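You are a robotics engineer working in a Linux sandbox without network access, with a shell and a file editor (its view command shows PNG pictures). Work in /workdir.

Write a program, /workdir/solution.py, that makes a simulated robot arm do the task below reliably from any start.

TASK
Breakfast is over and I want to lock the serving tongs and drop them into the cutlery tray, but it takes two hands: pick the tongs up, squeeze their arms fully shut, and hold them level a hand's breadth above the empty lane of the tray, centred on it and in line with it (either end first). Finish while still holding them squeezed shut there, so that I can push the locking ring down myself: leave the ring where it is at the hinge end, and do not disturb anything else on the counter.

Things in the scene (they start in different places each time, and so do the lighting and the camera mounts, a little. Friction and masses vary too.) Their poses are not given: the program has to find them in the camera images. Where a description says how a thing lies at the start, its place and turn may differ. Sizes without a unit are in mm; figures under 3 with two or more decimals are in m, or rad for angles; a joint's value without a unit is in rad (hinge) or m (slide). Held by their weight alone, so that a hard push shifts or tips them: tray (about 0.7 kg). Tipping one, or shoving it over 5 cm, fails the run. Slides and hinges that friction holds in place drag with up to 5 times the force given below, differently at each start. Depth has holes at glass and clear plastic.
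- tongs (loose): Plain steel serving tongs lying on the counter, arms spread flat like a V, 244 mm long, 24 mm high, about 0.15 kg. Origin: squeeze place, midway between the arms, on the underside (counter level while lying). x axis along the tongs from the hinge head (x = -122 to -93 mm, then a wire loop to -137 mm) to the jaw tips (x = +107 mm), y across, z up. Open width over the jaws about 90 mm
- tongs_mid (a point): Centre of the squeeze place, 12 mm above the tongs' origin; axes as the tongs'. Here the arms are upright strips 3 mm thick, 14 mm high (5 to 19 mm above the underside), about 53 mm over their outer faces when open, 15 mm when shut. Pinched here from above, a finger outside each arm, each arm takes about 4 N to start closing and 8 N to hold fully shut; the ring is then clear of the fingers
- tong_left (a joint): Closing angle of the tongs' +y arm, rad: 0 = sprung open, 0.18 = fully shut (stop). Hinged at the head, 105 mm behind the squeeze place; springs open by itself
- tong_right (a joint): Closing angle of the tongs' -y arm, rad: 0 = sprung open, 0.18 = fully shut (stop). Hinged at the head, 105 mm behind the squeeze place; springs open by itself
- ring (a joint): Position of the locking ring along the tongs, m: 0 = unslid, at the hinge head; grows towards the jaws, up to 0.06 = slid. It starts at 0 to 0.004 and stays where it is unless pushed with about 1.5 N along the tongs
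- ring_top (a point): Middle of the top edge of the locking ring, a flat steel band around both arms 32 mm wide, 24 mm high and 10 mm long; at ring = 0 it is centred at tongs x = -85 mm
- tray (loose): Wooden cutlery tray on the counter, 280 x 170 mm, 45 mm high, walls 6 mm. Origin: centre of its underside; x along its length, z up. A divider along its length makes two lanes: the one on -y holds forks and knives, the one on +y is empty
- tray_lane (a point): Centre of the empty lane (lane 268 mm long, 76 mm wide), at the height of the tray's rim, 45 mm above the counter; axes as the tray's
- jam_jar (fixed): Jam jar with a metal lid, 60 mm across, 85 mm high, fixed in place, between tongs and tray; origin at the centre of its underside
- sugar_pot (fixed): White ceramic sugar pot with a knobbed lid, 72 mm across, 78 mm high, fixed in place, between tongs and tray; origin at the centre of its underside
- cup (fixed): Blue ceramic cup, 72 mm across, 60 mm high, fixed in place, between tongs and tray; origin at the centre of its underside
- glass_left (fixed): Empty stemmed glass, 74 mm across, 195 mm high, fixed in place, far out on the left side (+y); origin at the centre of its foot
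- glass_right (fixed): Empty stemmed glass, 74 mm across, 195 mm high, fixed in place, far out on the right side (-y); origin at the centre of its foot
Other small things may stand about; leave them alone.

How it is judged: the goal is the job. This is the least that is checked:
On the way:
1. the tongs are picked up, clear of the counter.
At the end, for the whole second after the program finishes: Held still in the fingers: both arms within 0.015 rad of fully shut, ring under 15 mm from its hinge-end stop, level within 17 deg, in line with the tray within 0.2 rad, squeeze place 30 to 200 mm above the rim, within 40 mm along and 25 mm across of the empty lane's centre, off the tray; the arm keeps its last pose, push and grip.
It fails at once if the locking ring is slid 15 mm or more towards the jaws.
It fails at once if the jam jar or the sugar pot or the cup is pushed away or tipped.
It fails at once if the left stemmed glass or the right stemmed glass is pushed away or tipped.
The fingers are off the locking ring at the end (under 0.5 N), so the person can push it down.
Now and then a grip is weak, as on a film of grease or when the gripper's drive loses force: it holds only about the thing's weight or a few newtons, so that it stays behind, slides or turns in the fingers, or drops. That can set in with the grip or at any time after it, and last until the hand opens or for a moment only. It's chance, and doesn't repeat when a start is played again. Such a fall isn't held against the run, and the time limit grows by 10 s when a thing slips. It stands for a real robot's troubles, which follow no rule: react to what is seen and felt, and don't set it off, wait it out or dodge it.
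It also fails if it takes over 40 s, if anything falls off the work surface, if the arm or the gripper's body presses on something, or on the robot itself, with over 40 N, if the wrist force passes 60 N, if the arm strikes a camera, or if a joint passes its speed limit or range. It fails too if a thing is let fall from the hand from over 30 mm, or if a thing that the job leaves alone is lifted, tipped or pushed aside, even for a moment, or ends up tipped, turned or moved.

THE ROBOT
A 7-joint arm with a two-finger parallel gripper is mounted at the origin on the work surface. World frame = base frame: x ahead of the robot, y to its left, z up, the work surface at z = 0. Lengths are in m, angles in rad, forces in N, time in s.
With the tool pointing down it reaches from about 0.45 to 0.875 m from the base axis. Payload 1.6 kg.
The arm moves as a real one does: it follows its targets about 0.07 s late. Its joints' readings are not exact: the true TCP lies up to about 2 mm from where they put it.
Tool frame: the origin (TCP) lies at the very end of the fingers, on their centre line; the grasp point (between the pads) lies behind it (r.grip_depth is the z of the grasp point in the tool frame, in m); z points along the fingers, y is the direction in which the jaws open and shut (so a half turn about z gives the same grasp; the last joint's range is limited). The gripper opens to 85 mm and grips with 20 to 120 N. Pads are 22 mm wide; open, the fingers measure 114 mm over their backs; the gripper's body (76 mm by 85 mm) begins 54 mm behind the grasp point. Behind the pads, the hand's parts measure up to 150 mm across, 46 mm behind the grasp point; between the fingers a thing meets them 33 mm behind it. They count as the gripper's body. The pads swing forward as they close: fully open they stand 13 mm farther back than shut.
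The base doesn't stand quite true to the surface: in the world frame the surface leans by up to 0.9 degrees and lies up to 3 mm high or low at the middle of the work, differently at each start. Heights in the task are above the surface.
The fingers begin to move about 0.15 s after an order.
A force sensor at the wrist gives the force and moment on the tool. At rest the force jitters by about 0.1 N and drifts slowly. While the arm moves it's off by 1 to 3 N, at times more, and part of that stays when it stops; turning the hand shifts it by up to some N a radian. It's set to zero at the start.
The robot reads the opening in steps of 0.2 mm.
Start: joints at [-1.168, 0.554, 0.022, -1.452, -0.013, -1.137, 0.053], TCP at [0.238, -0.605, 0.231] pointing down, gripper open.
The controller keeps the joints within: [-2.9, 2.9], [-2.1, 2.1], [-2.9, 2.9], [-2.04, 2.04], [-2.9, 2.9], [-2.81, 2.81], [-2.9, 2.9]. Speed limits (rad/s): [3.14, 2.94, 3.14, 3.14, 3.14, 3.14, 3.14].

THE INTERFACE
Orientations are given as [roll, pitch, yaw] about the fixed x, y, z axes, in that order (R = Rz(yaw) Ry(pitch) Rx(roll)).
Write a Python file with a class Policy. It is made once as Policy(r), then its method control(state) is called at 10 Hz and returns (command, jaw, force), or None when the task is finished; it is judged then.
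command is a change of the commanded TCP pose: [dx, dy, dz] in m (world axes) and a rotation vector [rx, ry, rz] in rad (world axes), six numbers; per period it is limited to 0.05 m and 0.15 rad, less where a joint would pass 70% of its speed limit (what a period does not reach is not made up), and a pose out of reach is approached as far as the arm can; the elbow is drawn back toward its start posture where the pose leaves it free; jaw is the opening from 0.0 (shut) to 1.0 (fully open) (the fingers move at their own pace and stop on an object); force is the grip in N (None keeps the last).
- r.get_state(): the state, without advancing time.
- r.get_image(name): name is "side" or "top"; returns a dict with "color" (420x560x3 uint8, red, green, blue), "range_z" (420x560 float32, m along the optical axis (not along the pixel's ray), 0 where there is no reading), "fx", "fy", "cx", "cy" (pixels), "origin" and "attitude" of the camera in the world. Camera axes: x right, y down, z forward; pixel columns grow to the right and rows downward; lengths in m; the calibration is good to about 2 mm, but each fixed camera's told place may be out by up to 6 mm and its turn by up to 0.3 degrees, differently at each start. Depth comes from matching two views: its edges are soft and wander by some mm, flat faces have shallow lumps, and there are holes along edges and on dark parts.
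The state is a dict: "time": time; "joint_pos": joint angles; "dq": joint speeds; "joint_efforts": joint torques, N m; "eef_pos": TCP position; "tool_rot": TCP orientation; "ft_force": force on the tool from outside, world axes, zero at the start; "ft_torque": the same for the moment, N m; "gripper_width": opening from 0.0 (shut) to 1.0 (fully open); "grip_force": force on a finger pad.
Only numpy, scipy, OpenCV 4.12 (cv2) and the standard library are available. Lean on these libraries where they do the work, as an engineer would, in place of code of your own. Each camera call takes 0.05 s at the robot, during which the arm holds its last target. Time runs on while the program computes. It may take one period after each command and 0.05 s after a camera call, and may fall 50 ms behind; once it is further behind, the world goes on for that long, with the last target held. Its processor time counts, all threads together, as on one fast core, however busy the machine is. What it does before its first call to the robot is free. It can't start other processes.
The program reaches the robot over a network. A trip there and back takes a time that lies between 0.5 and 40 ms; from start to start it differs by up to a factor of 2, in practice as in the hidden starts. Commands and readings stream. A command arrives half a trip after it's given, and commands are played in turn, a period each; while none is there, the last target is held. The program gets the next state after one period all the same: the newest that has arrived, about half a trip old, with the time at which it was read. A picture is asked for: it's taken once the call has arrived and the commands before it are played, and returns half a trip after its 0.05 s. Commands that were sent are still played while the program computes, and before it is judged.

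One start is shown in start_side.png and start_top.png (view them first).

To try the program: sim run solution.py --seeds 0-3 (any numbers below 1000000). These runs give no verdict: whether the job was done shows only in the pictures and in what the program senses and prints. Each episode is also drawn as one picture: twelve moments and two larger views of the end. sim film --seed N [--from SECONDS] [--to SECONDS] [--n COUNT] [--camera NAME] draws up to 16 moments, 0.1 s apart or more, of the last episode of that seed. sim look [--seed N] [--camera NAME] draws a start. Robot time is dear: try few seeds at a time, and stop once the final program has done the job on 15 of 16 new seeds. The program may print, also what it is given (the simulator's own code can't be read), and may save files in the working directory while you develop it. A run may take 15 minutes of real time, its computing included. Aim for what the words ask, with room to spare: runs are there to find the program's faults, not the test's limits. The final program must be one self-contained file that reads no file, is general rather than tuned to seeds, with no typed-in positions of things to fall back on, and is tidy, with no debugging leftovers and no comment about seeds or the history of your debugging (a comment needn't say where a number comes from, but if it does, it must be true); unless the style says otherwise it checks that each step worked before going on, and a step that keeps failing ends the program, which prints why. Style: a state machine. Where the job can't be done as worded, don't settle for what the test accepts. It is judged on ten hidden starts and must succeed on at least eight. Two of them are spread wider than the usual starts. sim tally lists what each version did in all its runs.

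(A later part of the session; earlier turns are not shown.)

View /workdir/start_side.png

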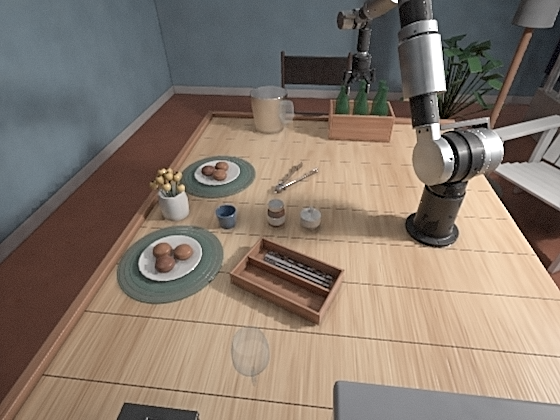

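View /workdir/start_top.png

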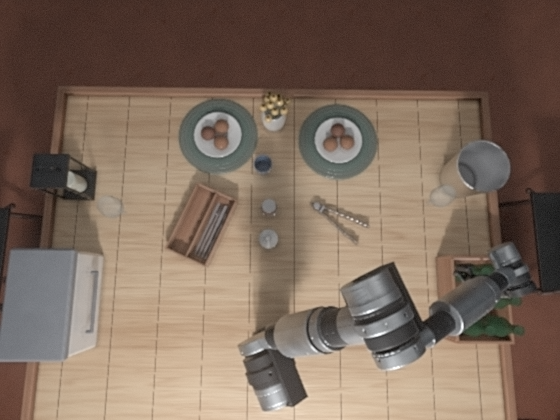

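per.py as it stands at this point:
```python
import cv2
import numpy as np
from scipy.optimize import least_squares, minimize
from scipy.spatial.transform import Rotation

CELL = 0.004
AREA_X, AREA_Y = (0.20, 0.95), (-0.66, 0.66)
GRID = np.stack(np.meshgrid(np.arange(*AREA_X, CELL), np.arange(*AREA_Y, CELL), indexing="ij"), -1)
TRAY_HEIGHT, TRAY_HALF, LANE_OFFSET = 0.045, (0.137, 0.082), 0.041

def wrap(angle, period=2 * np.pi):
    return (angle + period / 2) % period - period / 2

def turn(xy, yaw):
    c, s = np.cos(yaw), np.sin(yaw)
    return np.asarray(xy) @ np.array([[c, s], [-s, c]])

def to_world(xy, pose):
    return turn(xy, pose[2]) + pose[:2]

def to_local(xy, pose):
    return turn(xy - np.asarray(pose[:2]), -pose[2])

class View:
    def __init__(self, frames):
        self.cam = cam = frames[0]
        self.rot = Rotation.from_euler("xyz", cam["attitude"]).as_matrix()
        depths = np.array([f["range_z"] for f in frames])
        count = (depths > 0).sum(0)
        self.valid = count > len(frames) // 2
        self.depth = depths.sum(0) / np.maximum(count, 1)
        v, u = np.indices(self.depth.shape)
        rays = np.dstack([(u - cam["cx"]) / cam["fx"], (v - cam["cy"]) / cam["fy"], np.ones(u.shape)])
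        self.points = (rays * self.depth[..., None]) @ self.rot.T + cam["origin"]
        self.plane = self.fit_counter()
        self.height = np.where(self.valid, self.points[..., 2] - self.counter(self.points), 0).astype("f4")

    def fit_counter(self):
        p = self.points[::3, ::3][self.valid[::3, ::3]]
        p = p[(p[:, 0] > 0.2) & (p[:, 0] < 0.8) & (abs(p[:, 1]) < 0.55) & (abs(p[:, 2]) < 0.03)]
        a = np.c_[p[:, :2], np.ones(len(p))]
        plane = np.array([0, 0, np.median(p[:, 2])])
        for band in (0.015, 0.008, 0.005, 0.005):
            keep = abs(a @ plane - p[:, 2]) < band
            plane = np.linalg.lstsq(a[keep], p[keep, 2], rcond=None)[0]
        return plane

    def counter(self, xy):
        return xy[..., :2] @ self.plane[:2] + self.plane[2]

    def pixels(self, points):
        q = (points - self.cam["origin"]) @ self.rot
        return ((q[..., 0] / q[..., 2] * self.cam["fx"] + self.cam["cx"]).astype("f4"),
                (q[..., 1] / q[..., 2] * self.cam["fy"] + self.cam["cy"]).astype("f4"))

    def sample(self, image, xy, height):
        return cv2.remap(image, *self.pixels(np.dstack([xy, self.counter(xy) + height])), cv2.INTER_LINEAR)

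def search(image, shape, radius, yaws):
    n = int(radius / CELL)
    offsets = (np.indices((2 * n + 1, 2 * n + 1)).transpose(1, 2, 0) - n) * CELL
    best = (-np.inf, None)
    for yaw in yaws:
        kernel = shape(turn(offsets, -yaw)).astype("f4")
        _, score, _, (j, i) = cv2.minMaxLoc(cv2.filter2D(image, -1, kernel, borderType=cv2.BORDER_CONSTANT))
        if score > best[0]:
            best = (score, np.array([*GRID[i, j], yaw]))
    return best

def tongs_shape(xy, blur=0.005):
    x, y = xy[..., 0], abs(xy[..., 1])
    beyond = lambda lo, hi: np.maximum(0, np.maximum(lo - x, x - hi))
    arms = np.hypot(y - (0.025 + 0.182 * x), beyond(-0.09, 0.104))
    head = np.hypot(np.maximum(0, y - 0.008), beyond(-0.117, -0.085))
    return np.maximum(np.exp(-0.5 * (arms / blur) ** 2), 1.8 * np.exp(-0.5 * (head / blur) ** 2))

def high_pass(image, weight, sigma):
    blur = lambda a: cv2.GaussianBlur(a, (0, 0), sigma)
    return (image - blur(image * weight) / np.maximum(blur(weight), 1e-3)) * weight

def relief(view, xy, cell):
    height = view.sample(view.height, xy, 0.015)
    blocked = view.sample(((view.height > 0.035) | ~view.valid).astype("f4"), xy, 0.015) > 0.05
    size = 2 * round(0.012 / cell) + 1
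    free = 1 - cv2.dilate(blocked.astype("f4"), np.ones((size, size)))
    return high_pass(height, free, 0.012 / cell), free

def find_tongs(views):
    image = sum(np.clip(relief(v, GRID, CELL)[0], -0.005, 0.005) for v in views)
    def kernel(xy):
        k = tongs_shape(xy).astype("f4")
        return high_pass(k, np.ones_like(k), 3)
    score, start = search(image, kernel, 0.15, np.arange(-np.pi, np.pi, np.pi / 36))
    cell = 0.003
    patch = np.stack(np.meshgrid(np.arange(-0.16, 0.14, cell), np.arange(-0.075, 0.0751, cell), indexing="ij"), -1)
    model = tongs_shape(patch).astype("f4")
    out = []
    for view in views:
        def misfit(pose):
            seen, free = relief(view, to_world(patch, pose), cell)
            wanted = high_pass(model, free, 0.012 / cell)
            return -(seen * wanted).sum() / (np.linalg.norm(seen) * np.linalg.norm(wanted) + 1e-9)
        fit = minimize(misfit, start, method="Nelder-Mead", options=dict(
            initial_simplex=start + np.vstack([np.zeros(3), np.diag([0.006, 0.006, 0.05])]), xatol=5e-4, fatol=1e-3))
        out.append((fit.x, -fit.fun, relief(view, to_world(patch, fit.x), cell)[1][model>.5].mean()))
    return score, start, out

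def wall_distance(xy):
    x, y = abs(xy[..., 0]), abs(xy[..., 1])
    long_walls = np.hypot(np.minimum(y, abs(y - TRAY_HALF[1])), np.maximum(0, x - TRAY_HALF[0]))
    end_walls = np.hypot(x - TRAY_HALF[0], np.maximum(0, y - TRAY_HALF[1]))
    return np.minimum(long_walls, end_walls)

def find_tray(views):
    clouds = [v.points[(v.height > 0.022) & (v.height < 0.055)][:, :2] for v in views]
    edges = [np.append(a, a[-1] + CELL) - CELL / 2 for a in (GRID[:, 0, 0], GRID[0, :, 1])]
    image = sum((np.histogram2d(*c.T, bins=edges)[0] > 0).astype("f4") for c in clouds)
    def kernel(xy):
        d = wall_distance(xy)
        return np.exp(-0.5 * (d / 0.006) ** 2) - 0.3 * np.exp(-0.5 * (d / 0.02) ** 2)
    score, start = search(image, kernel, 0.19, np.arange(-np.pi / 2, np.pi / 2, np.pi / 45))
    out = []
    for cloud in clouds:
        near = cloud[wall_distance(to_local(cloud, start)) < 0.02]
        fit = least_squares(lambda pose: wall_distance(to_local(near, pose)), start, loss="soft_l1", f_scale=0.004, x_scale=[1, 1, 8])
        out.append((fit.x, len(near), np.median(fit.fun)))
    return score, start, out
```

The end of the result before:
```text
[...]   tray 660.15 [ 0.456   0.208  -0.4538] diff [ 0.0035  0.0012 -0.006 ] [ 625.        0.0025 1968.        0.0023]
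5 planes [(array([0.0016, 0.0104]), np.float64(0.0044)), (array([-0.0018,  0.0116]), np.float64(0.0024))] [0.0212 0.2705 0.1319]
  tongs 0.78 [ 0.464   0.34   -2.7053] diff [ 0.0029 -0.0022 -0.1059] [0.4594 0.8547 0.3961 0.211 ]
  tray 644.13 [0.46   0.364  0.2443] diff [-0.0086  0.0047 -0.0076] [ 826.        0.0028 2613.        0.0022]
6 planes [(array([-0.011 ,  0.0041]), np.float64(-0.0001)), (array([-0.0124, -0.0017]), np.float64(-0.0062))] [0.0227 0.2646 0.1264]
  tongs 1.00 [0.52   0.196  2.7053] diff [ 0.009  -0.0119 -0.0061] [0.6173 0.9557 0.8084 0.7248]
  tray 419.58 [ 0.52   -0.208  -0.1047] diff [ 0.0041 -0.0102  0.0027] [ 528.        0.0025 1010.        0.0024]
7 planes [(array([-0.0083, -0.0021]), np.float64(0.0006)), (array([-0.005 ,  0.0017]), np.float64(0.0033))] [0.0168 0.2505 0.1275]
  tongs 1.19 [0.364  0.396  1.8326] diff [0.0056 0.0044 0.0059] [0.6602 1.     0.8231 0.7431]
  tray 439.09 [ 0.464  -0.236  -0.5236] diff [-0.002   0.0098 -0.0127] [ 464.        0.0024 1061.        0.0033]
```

```bash
cd /workdir; python3 - <<'E'
s=open('per.py').read()
s=s.replace("def find_tongs(views):","def find_tongs(views, tray):").replace("    def kernel(xy):\n        k = tongs","    image[(abs(to_local(GRID, tray)) < np.add(TRAY_HALF, 0.01)).all(-1)] = 0\n    def kernel(xy):\n        k = tongs")
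open('per.py','w').write(s)
E
cat > mot.py <<'E'

import pickle
np.set_printoptions(precision=4,suppress=True,linewidth=200)
def down(yaw): return Rotation.from_euler("xyz",[np.pi,0,yaw])
class Policy:
    def __init__(s,r):
        s.r=r; s.g=s.main(); s.jaw=1.; s.force=50.; s.log=[]
    def control(s,st):
        s.st=st
        s.log.append(st)
        c=next(s.g,None)
        if c is None:
            pickle.dump((s.log,s.D),open('/workdir/data/m_%d.pkl'%int(s.D['look'][0][0]['origin'][0]*1e7),'wb')); return None
        return c,s.jaw,s.force
    def pose(s):
        p=s.st['eef_pos']; az=np.arctan2(p[1],p[0])
        return np.array([*p,az+wrap(s.st['tool_rot'][2]-az)])
    def wait(s,n):
        for _ in range(n): yield np.zeros(6)
    def move(s,goal,v=.04):
        a=s.pose(); 
        def pol(p): 
            az=np.arctan2(p[1],p[0]); return np.array([np.hypot(*p[:2]),az,p[2],p[3]])
        A,B=pol(a),pol(goal); d=B-A
        L=max(np.linalg.norm([d[0],d[1]*max(A[0],B[0]),d[2]])/v,abs(d[3])/.13)
        n=int(max(3,np.ceil(L*1.5))); prev=a; R=Rotation.from_euler('xyz',s.st['tool_rot'])
        for k in range(1,n+1):
            t=k/n; q=A+d*t*t*(3-2*t); p=np.array([q[0]*np.cos(q[1]),q[0]*np.sin(q[1]),q[2],q[3]])
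            R2=down(p[3]); yield np.r_[p[:3]-prev[:3],(R2*R.inv()).as_rotvec()]; prev=p;R=R2
        yield from s.wait(3)
        s.p('moved err',s.pose()-goal)
    def p(s,*a):
        st=s.st; print('%.1f'%st['time'],*a,'w %.1f g %.1f'%(st['gripper_width']*85,st['grip_force']),st['ft_force'].round(1),st['ft_torque'].round(3))
    def shots(s,n): return [[s.r.get_image(c) for _ in range(n)] for c in('top','side')]
    def main(s):
        s.D={}
        yield from s.move(np.array([0.03,-.6,.32,-1.52]))
        s.D['look']=f=s.shots(8); V=[View(k) for k in f]
        o=find_tray(V)[2]; tray=(o[0][0]+o[1][0])/2
        o=find_tongs(V,tray)[2]; tongs=(o[0][0]+o[1][0])/2
        s.D['tray']=tray;s.D['tongs']=tongs
        print(o,tray)
        z=np.mean([v.counter(tongs) for v in V]); print('z',[v.counter(tongs) for v in V],[v.counter(np.array([.55,0])) for v in V])
        az=np.arctan2(tongs[1],tongs[0]); yaw=az+wrap(tongs[2]-az,np.pi)
        yield from s.wait(1)
        yield from s.move(np.array([*tongs[:2],.28,yaw]))
        yield from s.move(np.array([*tongs[:2],z+.03,yaw]))
        yield from s.move(np.array([*tongs[:2],z-.005,yaw]),.01)
        f0=s.st['ft_force'].copy()
        for k in range(40):
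            if s.st['ft_force'][2]-f0[2]>2: break
            yield np.array([0,0,-.0005,0,0,0])
        for k in range(3):
            s.p('touch',s.pose()[2]-z); yield np.zeros(6)
        yield from s.move(np.array([*tongs[:2],z+.004,yaw]),.01)
        s.jaw=0
        for k in range(14):
            yield np.zeros(6); s.p('close')
        yield from s.move(np.array([*tongs[:2],z+.15,yaw]),.03)
        s.D['lift']=s.shots(4); s.D['lift_st']=s.st
        yield from s.wait(1)
        lane=to_world([0,LANE_OFFSET],tray); az=np.arctan2(lane[1],lane[0]); y2=yaw+wrap(tray[2]-yaw,np.pi)
        yield from s.move(np.array([*lane,.15,y2]),.03)
        yield from s.move(np.array([*lane,.13,y2]),.03)
        s.D['end']=s.shots(4); s.D['end_st']=s.st
        yield from s.wait(1)
        print(s.st['joint_pos'])
E
cat per.py mot.py > dev.py; sim run dev.py --seeds 0,2,5,7 ; ls pics data
```

```text
seed 0: stopped at 18.42 s: the arm or the gripper's body pressed on something with over 40 N (arm upper2 on counter_c0) (18.42 s, 0.44 s of it while the program computed)
  peaks (forces smoothed over 0.04 s; joint_speed as a share of its limit): {'wrist_N': 22.08, 'joint_speed': 0.71}
  printed:
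    1.2 moved err [ 0.0012 -0.0004  0.0005  0.0009] w 84.9 g 0.0 [ 1.2  0.1 -0.3] [-0.003 -0.041  0.005]
    [(array([ 0.4738, -0.3587,  1.3395]), np.float64(0.7336189150810242), np.float32(1.0)), (array([ 0.4666, -0.3428,  1.317 ]), np.float64(0.6951651573181152), np.float32(0.6498471))] [0.4592 0.3637 0.2105]
    z [np.float64(0.0005962353137243057), np.float64(-0.0014604923994026328)] [np.float64(0.004283966350205328), np.float64(0.002489236376037936)]
    5.0 moved err [-0.0005 -0.0006  0.0005 -0.0005] w 84.9 g 0.0 [ 1.4 -0.9 -0.1] [-0.029 -0.042  0.002]
    6.3 moved err [0.0005 0.0006 0.0003 0.001 ] w 84.9 g 0.0 [ 1.2 -0.9 -0.1] [-0.029 -0.048  0.007]
    7.2 moved err [-0.0002  0.0002 -0.0012 -0.0001] w 84.9 g 0.0 [ 1.2 -0.5 -0.1] [-0.025 -0.047  0.01 ]
    8.6 touch -0.011955170180617189 w 84.9 g 4.3 [0.4 1.2 8.6] [ 0.439  0.504 -0.07 ]
    8.7 touch -0.01196477167488786 w 84.9 g 4.7 [0.3 1.4 9.6] [ 0.484  0.583 -0.068]
    8.8 touch -0.011951933159991712 w 84.9 g 4.2 [0.4 1.1 8.5] [ 0.413  0.51  -0.068]
    9.5 moved err [ 0.0005 -0.0002  0.0001  0.0003] w 84.9 g 0.0 [ 1.3 -0.7 -0.2] [-0.025 -0.056 -0.001]
    9.6 close w 84.9 g 0.0 [ 1.7 -1.   0.2] [-0.028 -0.05   0.001]
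    9.7 close w 80.6 g 0.0 [ 1.4 -0.9 -0.1] [-0.035 -0.049 -0.005]
    9.8 close w 67.2 g 0.1 [ 2.2 -0.9  0.7] [-0.037 -0.141 -0.002]
    9.9 close w 52.7 g 5.9 [ 1.1  0.7 11.6] [ 0.315 -0.108 -0.022]
    10.0 close w 37.2 g 7.6 [ 1.7  0.7 15.5] [ 0.385 -0.129 -0.016]
    10.1 close w 21.4 g 9.3 [ 1.8  1.  18.4] [ 0.443 -0.145 -0.007]
    10.2 close w 13.0 g 51.0 [ 2.1  0.5 12.8] [ 0.136 -0.146  0.046]
    10.3 close w 13.0 g 51.1 [ 2.3  0.1 13.7] [ 0.106 -0.171  0.048]
    10.4 close w 13.0 g 51.0 [ 2.7 -0.2 12.5] [ 0.02  -0.255  0.047]
    10.5 close w 13.0 g 50.8 [ 3.1 -0.6 11.5] [-0.045 -0.339  0.046]
    10.6 close w 13.0 g 50.7 [ 3.6 -1.  10.5] [-0.117 -0.393  0.05 ]
    10.7 close w 13.0 g 50.6 [ 3.6 -1.1  9.6] [-0.144 -0.423  0.052]
    10.8 close w 13.0 g 50.5 [ 3.5 -1.3  8.9] [-0.174 -0.433  0.045]
    10.9 close w 13.0 g 50.4 [ 3.7 -1.3  8.4] [-0.192 -0.442  0.047]
    12.0 moved err [-0.0017  0.0011 -0.0016 -0.0012] w 13.0 g 49.2 [ 1.7 -0.9 -1.7] [ 0.028 -0.066 -0.008]
    17.1 moved err [-0.0005  0.0004  0.0004  6.284 ] w 13.0 g 49.2 [ 2.1 -3.6 -1.3] [-0.106 -0.13   0.027]
seed 2: ran (18.89 s, 0.42 s of it while the program computed)
  peaks (forces smoothed over 0.04 s; joint_speed as a share of its limit): {'wrist_N': 21.93, 'joint_speed': 0.26}
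  printed:
    1.2 moved err [ 0.0012 -0.0004  0.0005  0.0009] w 84.9 g 0.0 [-0.3 -0.3  0. ] [ 0.006 -0.012  0.009]
    [(array([ 0.4561, -0.3013, -1.0437]), np.float64(0.6922184228897095), np.float32(1.0)), (array([ 0.4621, -0.2999, -1.0539]), np.float64(0.7407475709915161), np.float32(1.0))] [ 0.4397  0.2557 -0.4636]
    z [np.float64(0.0020806316048779783), np.float64(-0.008666338317732005)] [np.float64(0.00596477230316606), np.float64(-0.004013070601309268)]
    5.2 moved err [-0.0007 -0.0004  0.0003 -0.0006] w 84.9 g 0.0 [ 0.1  0.  -0.3] [-0.001  0.003  0.007]
    6.5 moved err [0.0007 0.0004 0.0004 0.0011] w 84.9 g 0.0 [-0.2 -0.3 -0.1] [-0.002 -0.004  0.001]
    7.4 moved err [-0.0006  0.0005 -0.0014 -0.0001] w 84.9 g 0.0 [-0.3  0.2  0.1] [ 0.002  0.014 -0.005]
    8.9 touch -0.012548446581936204 w 84.9 g 4.6 [-1.8  1.9  9. ] [0.576 0.022 0.13 ]
    9.0 touch -0.012546629771655425 w 84.9 g 4.4 [-1.9  1.7  8.7] [0.549 0.049 0.119]
    9.1 touch -0.01254230172654122 w 84.9 g 4.0 [-1.8  1.6  8.1] [0.508 0.054 0.119]
    9.8 moved err [ 0.0003 -0.0001  0.0001 -0.0004] w 84.9 g 0.0 [ 0.2 -0.2 -0. ] [ 0.001 -0.006 -0.001]
    9.9 close w 84.9 g 0.0 [ 0.  -0.  -0.1] [0.005 0.001 0.002]
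    10.0 close w 80.6 g 0.0 [-0.1  0.  -0. ] [-0.    -0.     0.003]
    10.1 close w 67.2 g 0.0 [-0.   0.1 -0.3] [ 0.001  0.01  -0.007]
    10.2 close w 52.7 g 5.7 [-0.7  0.4 11.2] [ 0.042  0.042 -0.023]
    10.3 close w 37.2 g 7.3 [ 0.1  0.3 13.5] [-0.007 -0.032 -0.025]
    10.4 close w 21.4 g 9.8 [-1.5 -0.7 17. ] [-0.12   0.243  0.108]
    10.5 close w 13.1 g 47.6 [-1.5  0.1 17.5] [0.047 0.204 0.331]
    10.6 close w 13.1 g 47.6 [-0.2 -1.2 14.6] [-0.179  0.01   0.287]
    10.7 close w 13.1 g 47.7 [ 0.5 -1.3 12.1] [-0.249 -0.047  0.232]
    10.8 close w 13.1 g 47.7 [ 0.5 -1.9 10.2] [-0.324 -0.096  0.21 ]
    10.9 close w 13.1 g 47.7 [ 0.5 -1.7  9.1] [-0.264 -0.072  0.164]
    11.0 close w 13.0 g 47.8 [ 0.7 -1.7  9.1] [-0.268 -0.121  0.142]
    11.1 close w 13.0 g 47.8 [ 0.3 -1.3  9.4] [-0.209 -0.041  0.147]
    11.2 close w 13.0 g 47.8 [ 0.3 -1.3  9.7] [-0.191 -0.024  0.147]
    12.3 moved err [-0.001   0.0017 -0.0018 -0.0008] w 13.0 g 48.1 [ 0.2 -0.1 -1.4] [-0.053 -0.041 -0.001]
    16.4 moved err [ 0.0004 -0.0006  0.0009 -0.0007] w 13.0 g 48.1 [ 0.3  0.1 -1.4] [-0.015 -0.045 -0.006]
    17.0 moved err [-0.001  -0.0001 -0.0015  0.0009] w 13.0 g 48.1 [ 0.3  0.1 -1.7] [-0.026 -0.056  0.002]
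    [ 0.5903  0.4918  0.0397 -1.856  -0.0255 -0.7946  1.1058]
seed 5: ran (18.95 s, 0.41 s of it while the program computed)
  peaks (forces smoothed over 0.04 s; joint_speed as a share of its limit): {'wrist_N': 22.59, 'joint_speed': 0.25}
  printed:
    1.2 moved err [ 0.0014 -0.0006  0.0007  0.0008] w 84.9 g 0.0 [0.3 0.1 0.1] [-0.002 -0.031 -0.014]
    [(array([ 0.5421, -0.2518,  0.212 ]), np.float64(0.6652137637138367), np.float32(1.0)), (array([ 0.5447, -0.2513,  0.2248]), np.float64(0.492340624332428), np.float32(0.9357798))] [ 0.3869  0.2724 -0.1495]
    z [np.float64(-0.004757759039274303), np.float64(-0.006587727423709498)] [np.float64(-0.00135388522113536), np.float64(-0.002571689733777246)]
    5.5 moved err [-0.0004 -0.0007 -0.     -0.0003] w 84.9 g 0.0 [-0.5 -1.5 -0.3] [-0.105  0.024  0.051]
    6.8 moved err [0.0005 0.0006 0.0008 0.0009] w 84.9 g 0.0 [-0.6 -1.4  0.2] [-0.088  0.031  0.058]
    7.7 moved err [-0.0001  0.0001 -0.0009 -0.0002] w 84.9 g 0.0 [-0.7 -1.3 -0.2] [-0.091  0.043  0.062]
    8.7 touch -0.010132188406208241 w 84.9 g 2.4 [-0.8 -0.9  5.1] [0.245 0.186 0.075]
    8.8 touch -0.010146520021165742 w 84.9 g 3.5 [-2.4 -0.1  7.3] [0.463 0.423 0.118]
    8.9 touch -0.010132920844191425 w 84.9 g 3.1 [-2.2 -0.3  6.3] [0.395 0.397 0.123]
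    9.6 moved err [ 0.0004 -0.0002  0.0004 -0.0002] w 84.9 g 0.0 [-0.6 -1.5  0.3] [-0.075  0.031  0.054]
    9.7 close w 84.9 g 0.0 [-0.2 -1.1 -0. ] [-0.071  0.03   0.06 ]
    9.8 close w 81.6 g 0.0 [-0.7 -1.3 -0.2] [-0.066  0.033  0.046]
    9.9 close w 68.3 g 0.0 [-0.6 -1.1  0. ] [-0.066  0.026  0.052]
    10.0 close w 53.9 g 5.9 [-1.1 -1.4 13.4] [-0.064  0.052  0.007]
    10.1 close w 38.6 g 7.7 [-0.6 -1.1 16. ] [-0.015 -0.059  0.016]
    10.2 close w 22.8 g 9.5 [-0.6 -1.3 18.8] [-0.003 -0.072  0.039]
    10.3 close w 13.0 g 51.6 [-0.1 -1.2 16.7] [-0.031 -0.034  0.042]
    10.4 close w 13.0 g 50.9 [ 1.7 -3.1 10.9] [-0.425 -0.273  0.029]
    10.5 close w 13.0 g 50.6 [ 1.4 -2.9  8.6] [-0.412 -0.284  0.076]
    10.6 close w 13.0 g 50.7 [ 1.5 -2.8  9.6] [-0.387 -0.249  0.069]
    10.7 close w 13.0 g 50.8 [ 1.3 -2.8  9.8] [-0.364 -0.215  0.074]
    10.8 close w 13.0 g 50.8 [ 1.  -2.7 10. ] [-0.345 -0.179  0.075]
    10.9 close w 13.0 g 50.8 [ 0.9 -2.5 10.3] [-0.329 -0.146  0.084]
    11.0 close w 13.0 g 50.8 [ 0.6 -2.5 10.4] [-0.308 -0.123  0.076]
    12.1 moved err [-0.0022  0.0017 -0.0023 -0.0002] w 13.0 g 49.4 [-0.  -1.3 -1.3] [-0.076 -0.029  0.066]
    16.4 moved err [ 0.0003 -0.0003  0.0006 -0.0011] w 13.0 g 49.4 [-0.3 -1.1 -1.5] [-0.084 -0.024  0.032]
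    17.0 moved err [-0.0006 -0.0003 -0.001   0.0007] w 13.0 g 49.4 [-0.9 -0.8 -0.6] [-0.057  0.001  0.042]
    [ 0.7882  0.4549 -0.078  -1.9352  0.0504 -0.7536  0.8296]
seed 7: ran (21.12 s, 0.42 s of it while the program computed)
  peaks (forces smoothed over 0.04 s; joint_speed as a share of its limit): {'wrist_N': 19.85, 'joint_speed': 0.23}
  printed:
    1.2 moved err [ 0.0014 -0.0006  0.0007  0.0009] w 84.9 g 0.0 [ 0.4 -0.3 -0.1] [ 0.001 -0.009 -0.005]
    [(array([ 0.6217,  0.1174, -1.5642]), np.float64(0.6914123892784119), np.float32(1.0)), (array([ 0.6226,  0.1269, -1.5699]), np.float64(0.7665379643440247), np.float32(0.8562691))] [ 0.3547 -0.3472  0.1075]
    z [np.float64(0.005058024507565565), np.float64(0.007669534883334371)] [np.float64(0.0028175463899048174), np.float64(0.005423337352482145)]
    7.1 moved err [ 0.0003 -0.0006  0.0002 -0.0003] w 84.9 g 0.0 [-1.8 -0.7  0. ] [-0.012  0.049  0.024]
    8.4 moved err [-0.      0.0005  0.0005  0.0009] w 84.9 g 0.0 [-1.8 -0.2  0. ] [-0.015  0.034  0.024]
    9.3 moved err [-0.0001  0.0001 -0.0007 -0.0002] w 84.9 g 0.0 [-1.9 -0.7 -0.1] [-0.014  0.047  0.021]
    11.2 touch -0.014398227094407374 w 84.9 g 3.5 [-4.9 -0.6  7. ] [0.025 0.295 0.035]
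    11.3 touch -0.014403665951914335 w 84.9 g 3.6 [-5.  -0.7  7.3] [0.024 0.3   0.036]
    11.4 touch -0.014401171479715109 w 84.9 g 3.3 [-4.9 -0.5  6.6] [0.01  0.283 0.031]
    12.1 moved err [ 0.0003  0.0001  0.0002 -0.    ] w 84.9 g 0.0 [-1.7 -0.5  0.1] [-0.015  0.039  0.023]
    12.2 close w 84.9 g 0.0 [-1.3 -0.7  0.1] [-0.016  0.038  0.018]
    12.3 close w 80.6 g 0.0 [-1.5 -0.7 -0.2] [-0.023  0.033  0.023]
    12.4 close w 67.2 g 0.0 [-1.6 -0.7  0. ] [-0.012  0.04   0.03 ]
    12.5 close w 52.7 g 5.6 [-2.2 -1.5 11.4] [-0.247  0.083  0.047]
    12.6 close w 37.2 g 7.4 [-1.8 -1.4 14.1] [-0.316  0.095  0.053]
    12.7 close w 21.4 g 9.3 [-2.2 -1.7 17.2] [-0.374  0.106  0.028]
    12.8 close w 12.8 g 51.6 [-1.6 -2.1 14.5] [-0.272  0.032 -0.022]
    12.9 close w 12.8 g 51.1 [ 0.6 -1.8 10. ] [-0.239 -0.396 -0.028]
    13.0 close w 12.8 g 50.9 [ 0.3 -1.7  8.4] [-0.205 -0.308 -0.026]
    13.1 close w 12.8 g 50.9 [-0.2 -1.7  8.8] [-0.216 -0.294 -0.019]
    13.2 close w 12.8 g 51.0 [-0.2 -1.8  9.3] [-0.202 -0.249 -0.026]
    13.3 close w 12.8 g 51.0 [-0.5 -1.8  9.5] [-0.208 -0.207 -0.022]
    13.4 close w 12.8 g 51.0 [-0.6 -1.8  9.6] [-0.22  -0.184 -0.022]
    13.5 close w 12.8 g 51.0 [-0.9 -1.8  9.8] [-0.217 -0.153 -0.022]
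    14.6 moved err [-0.0023  0.0009 -0.0023  0.001 ] w 12.8 g 49.7 [-1.9 -0.5 -2.1] [-0.079  0.034  0.03 ]
    18.6 moved err [ 0.0002  0.0001  0.0004 -0.0001] w 12.8 g 49.7 [-1.   0.4 -1.5] [0.004 0.084 0.017]
    19.2 moved err [-0.0007  0.0001 -0.0007 -0.0006] w 12.8 g 49.7 [-0.8  0.3 -2. ] [0.003 0.079 0.013]
    [-0.3528  0.4902 -0.402  -1.9558  0.2739 -0.7488 -1.0215]
seed 0 drawn, picture: /workdir/pics/film_12_0.png
seed 2 drawn, picture: /workdir/pics/film_12_2.png
seed 5 drawn, picture: /workdir/pics/film_12_5.png
seed 7 drawn, picture: /workdir/pics/film_12_7.png
4 run
data:
c_2203015.pkl
c_2361519.pkl
c_2413072.pkl
c_2441624.pkl
c_2479696.pkl
c_2516863.pkl
c_2522285.pkl
c_2867140.pkl
m_2203015.pkl
m_2413072.pkl
m_2441624.pkl

pics:
film_12_0.png
film_12_2.png
film_12_5.png
film_12_7.png
```

View /workdir/pics/film_12_7.png

```bash
cd /workdir; cat > v3.py <<'E'
from per import *
import pickle,glob
rows=[]
for f in sorted(glob.glob('data/m_*.pkl')):
    log,D=pickle.load(open(f,'rb'))
    for k in('lift','end'):
        st=D[k+'_st']; row=[]
        for fr in D[k]:
            V=View(fr); u,v=V.pixels(st['eef_pos']); u,v=int(u),int(v)
            c=fr[0]['color'][v-55:v+55,u-55:u+55,::-1]
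            h=V.points[...,2]-st['eef_pos'][2]
            hc=cv2.applyColorMap((np.clip((h+.06)/.12,0,1)*255).astype(np.uint8),cv2.COLORMAP_TURBO); hc[~V.valid]=0
            row+=[c,hc[v-55:v+55,u-55:u+55]]
        rows.append(cv2.resize(np.hstack(row),None,fx=3,fy=3,interpolation=cv2.INTER_NEAREST))
cv2.imwrite('a.png',np.vstack(rows))
E
python3 v3.py
```

View /workdir/a.png

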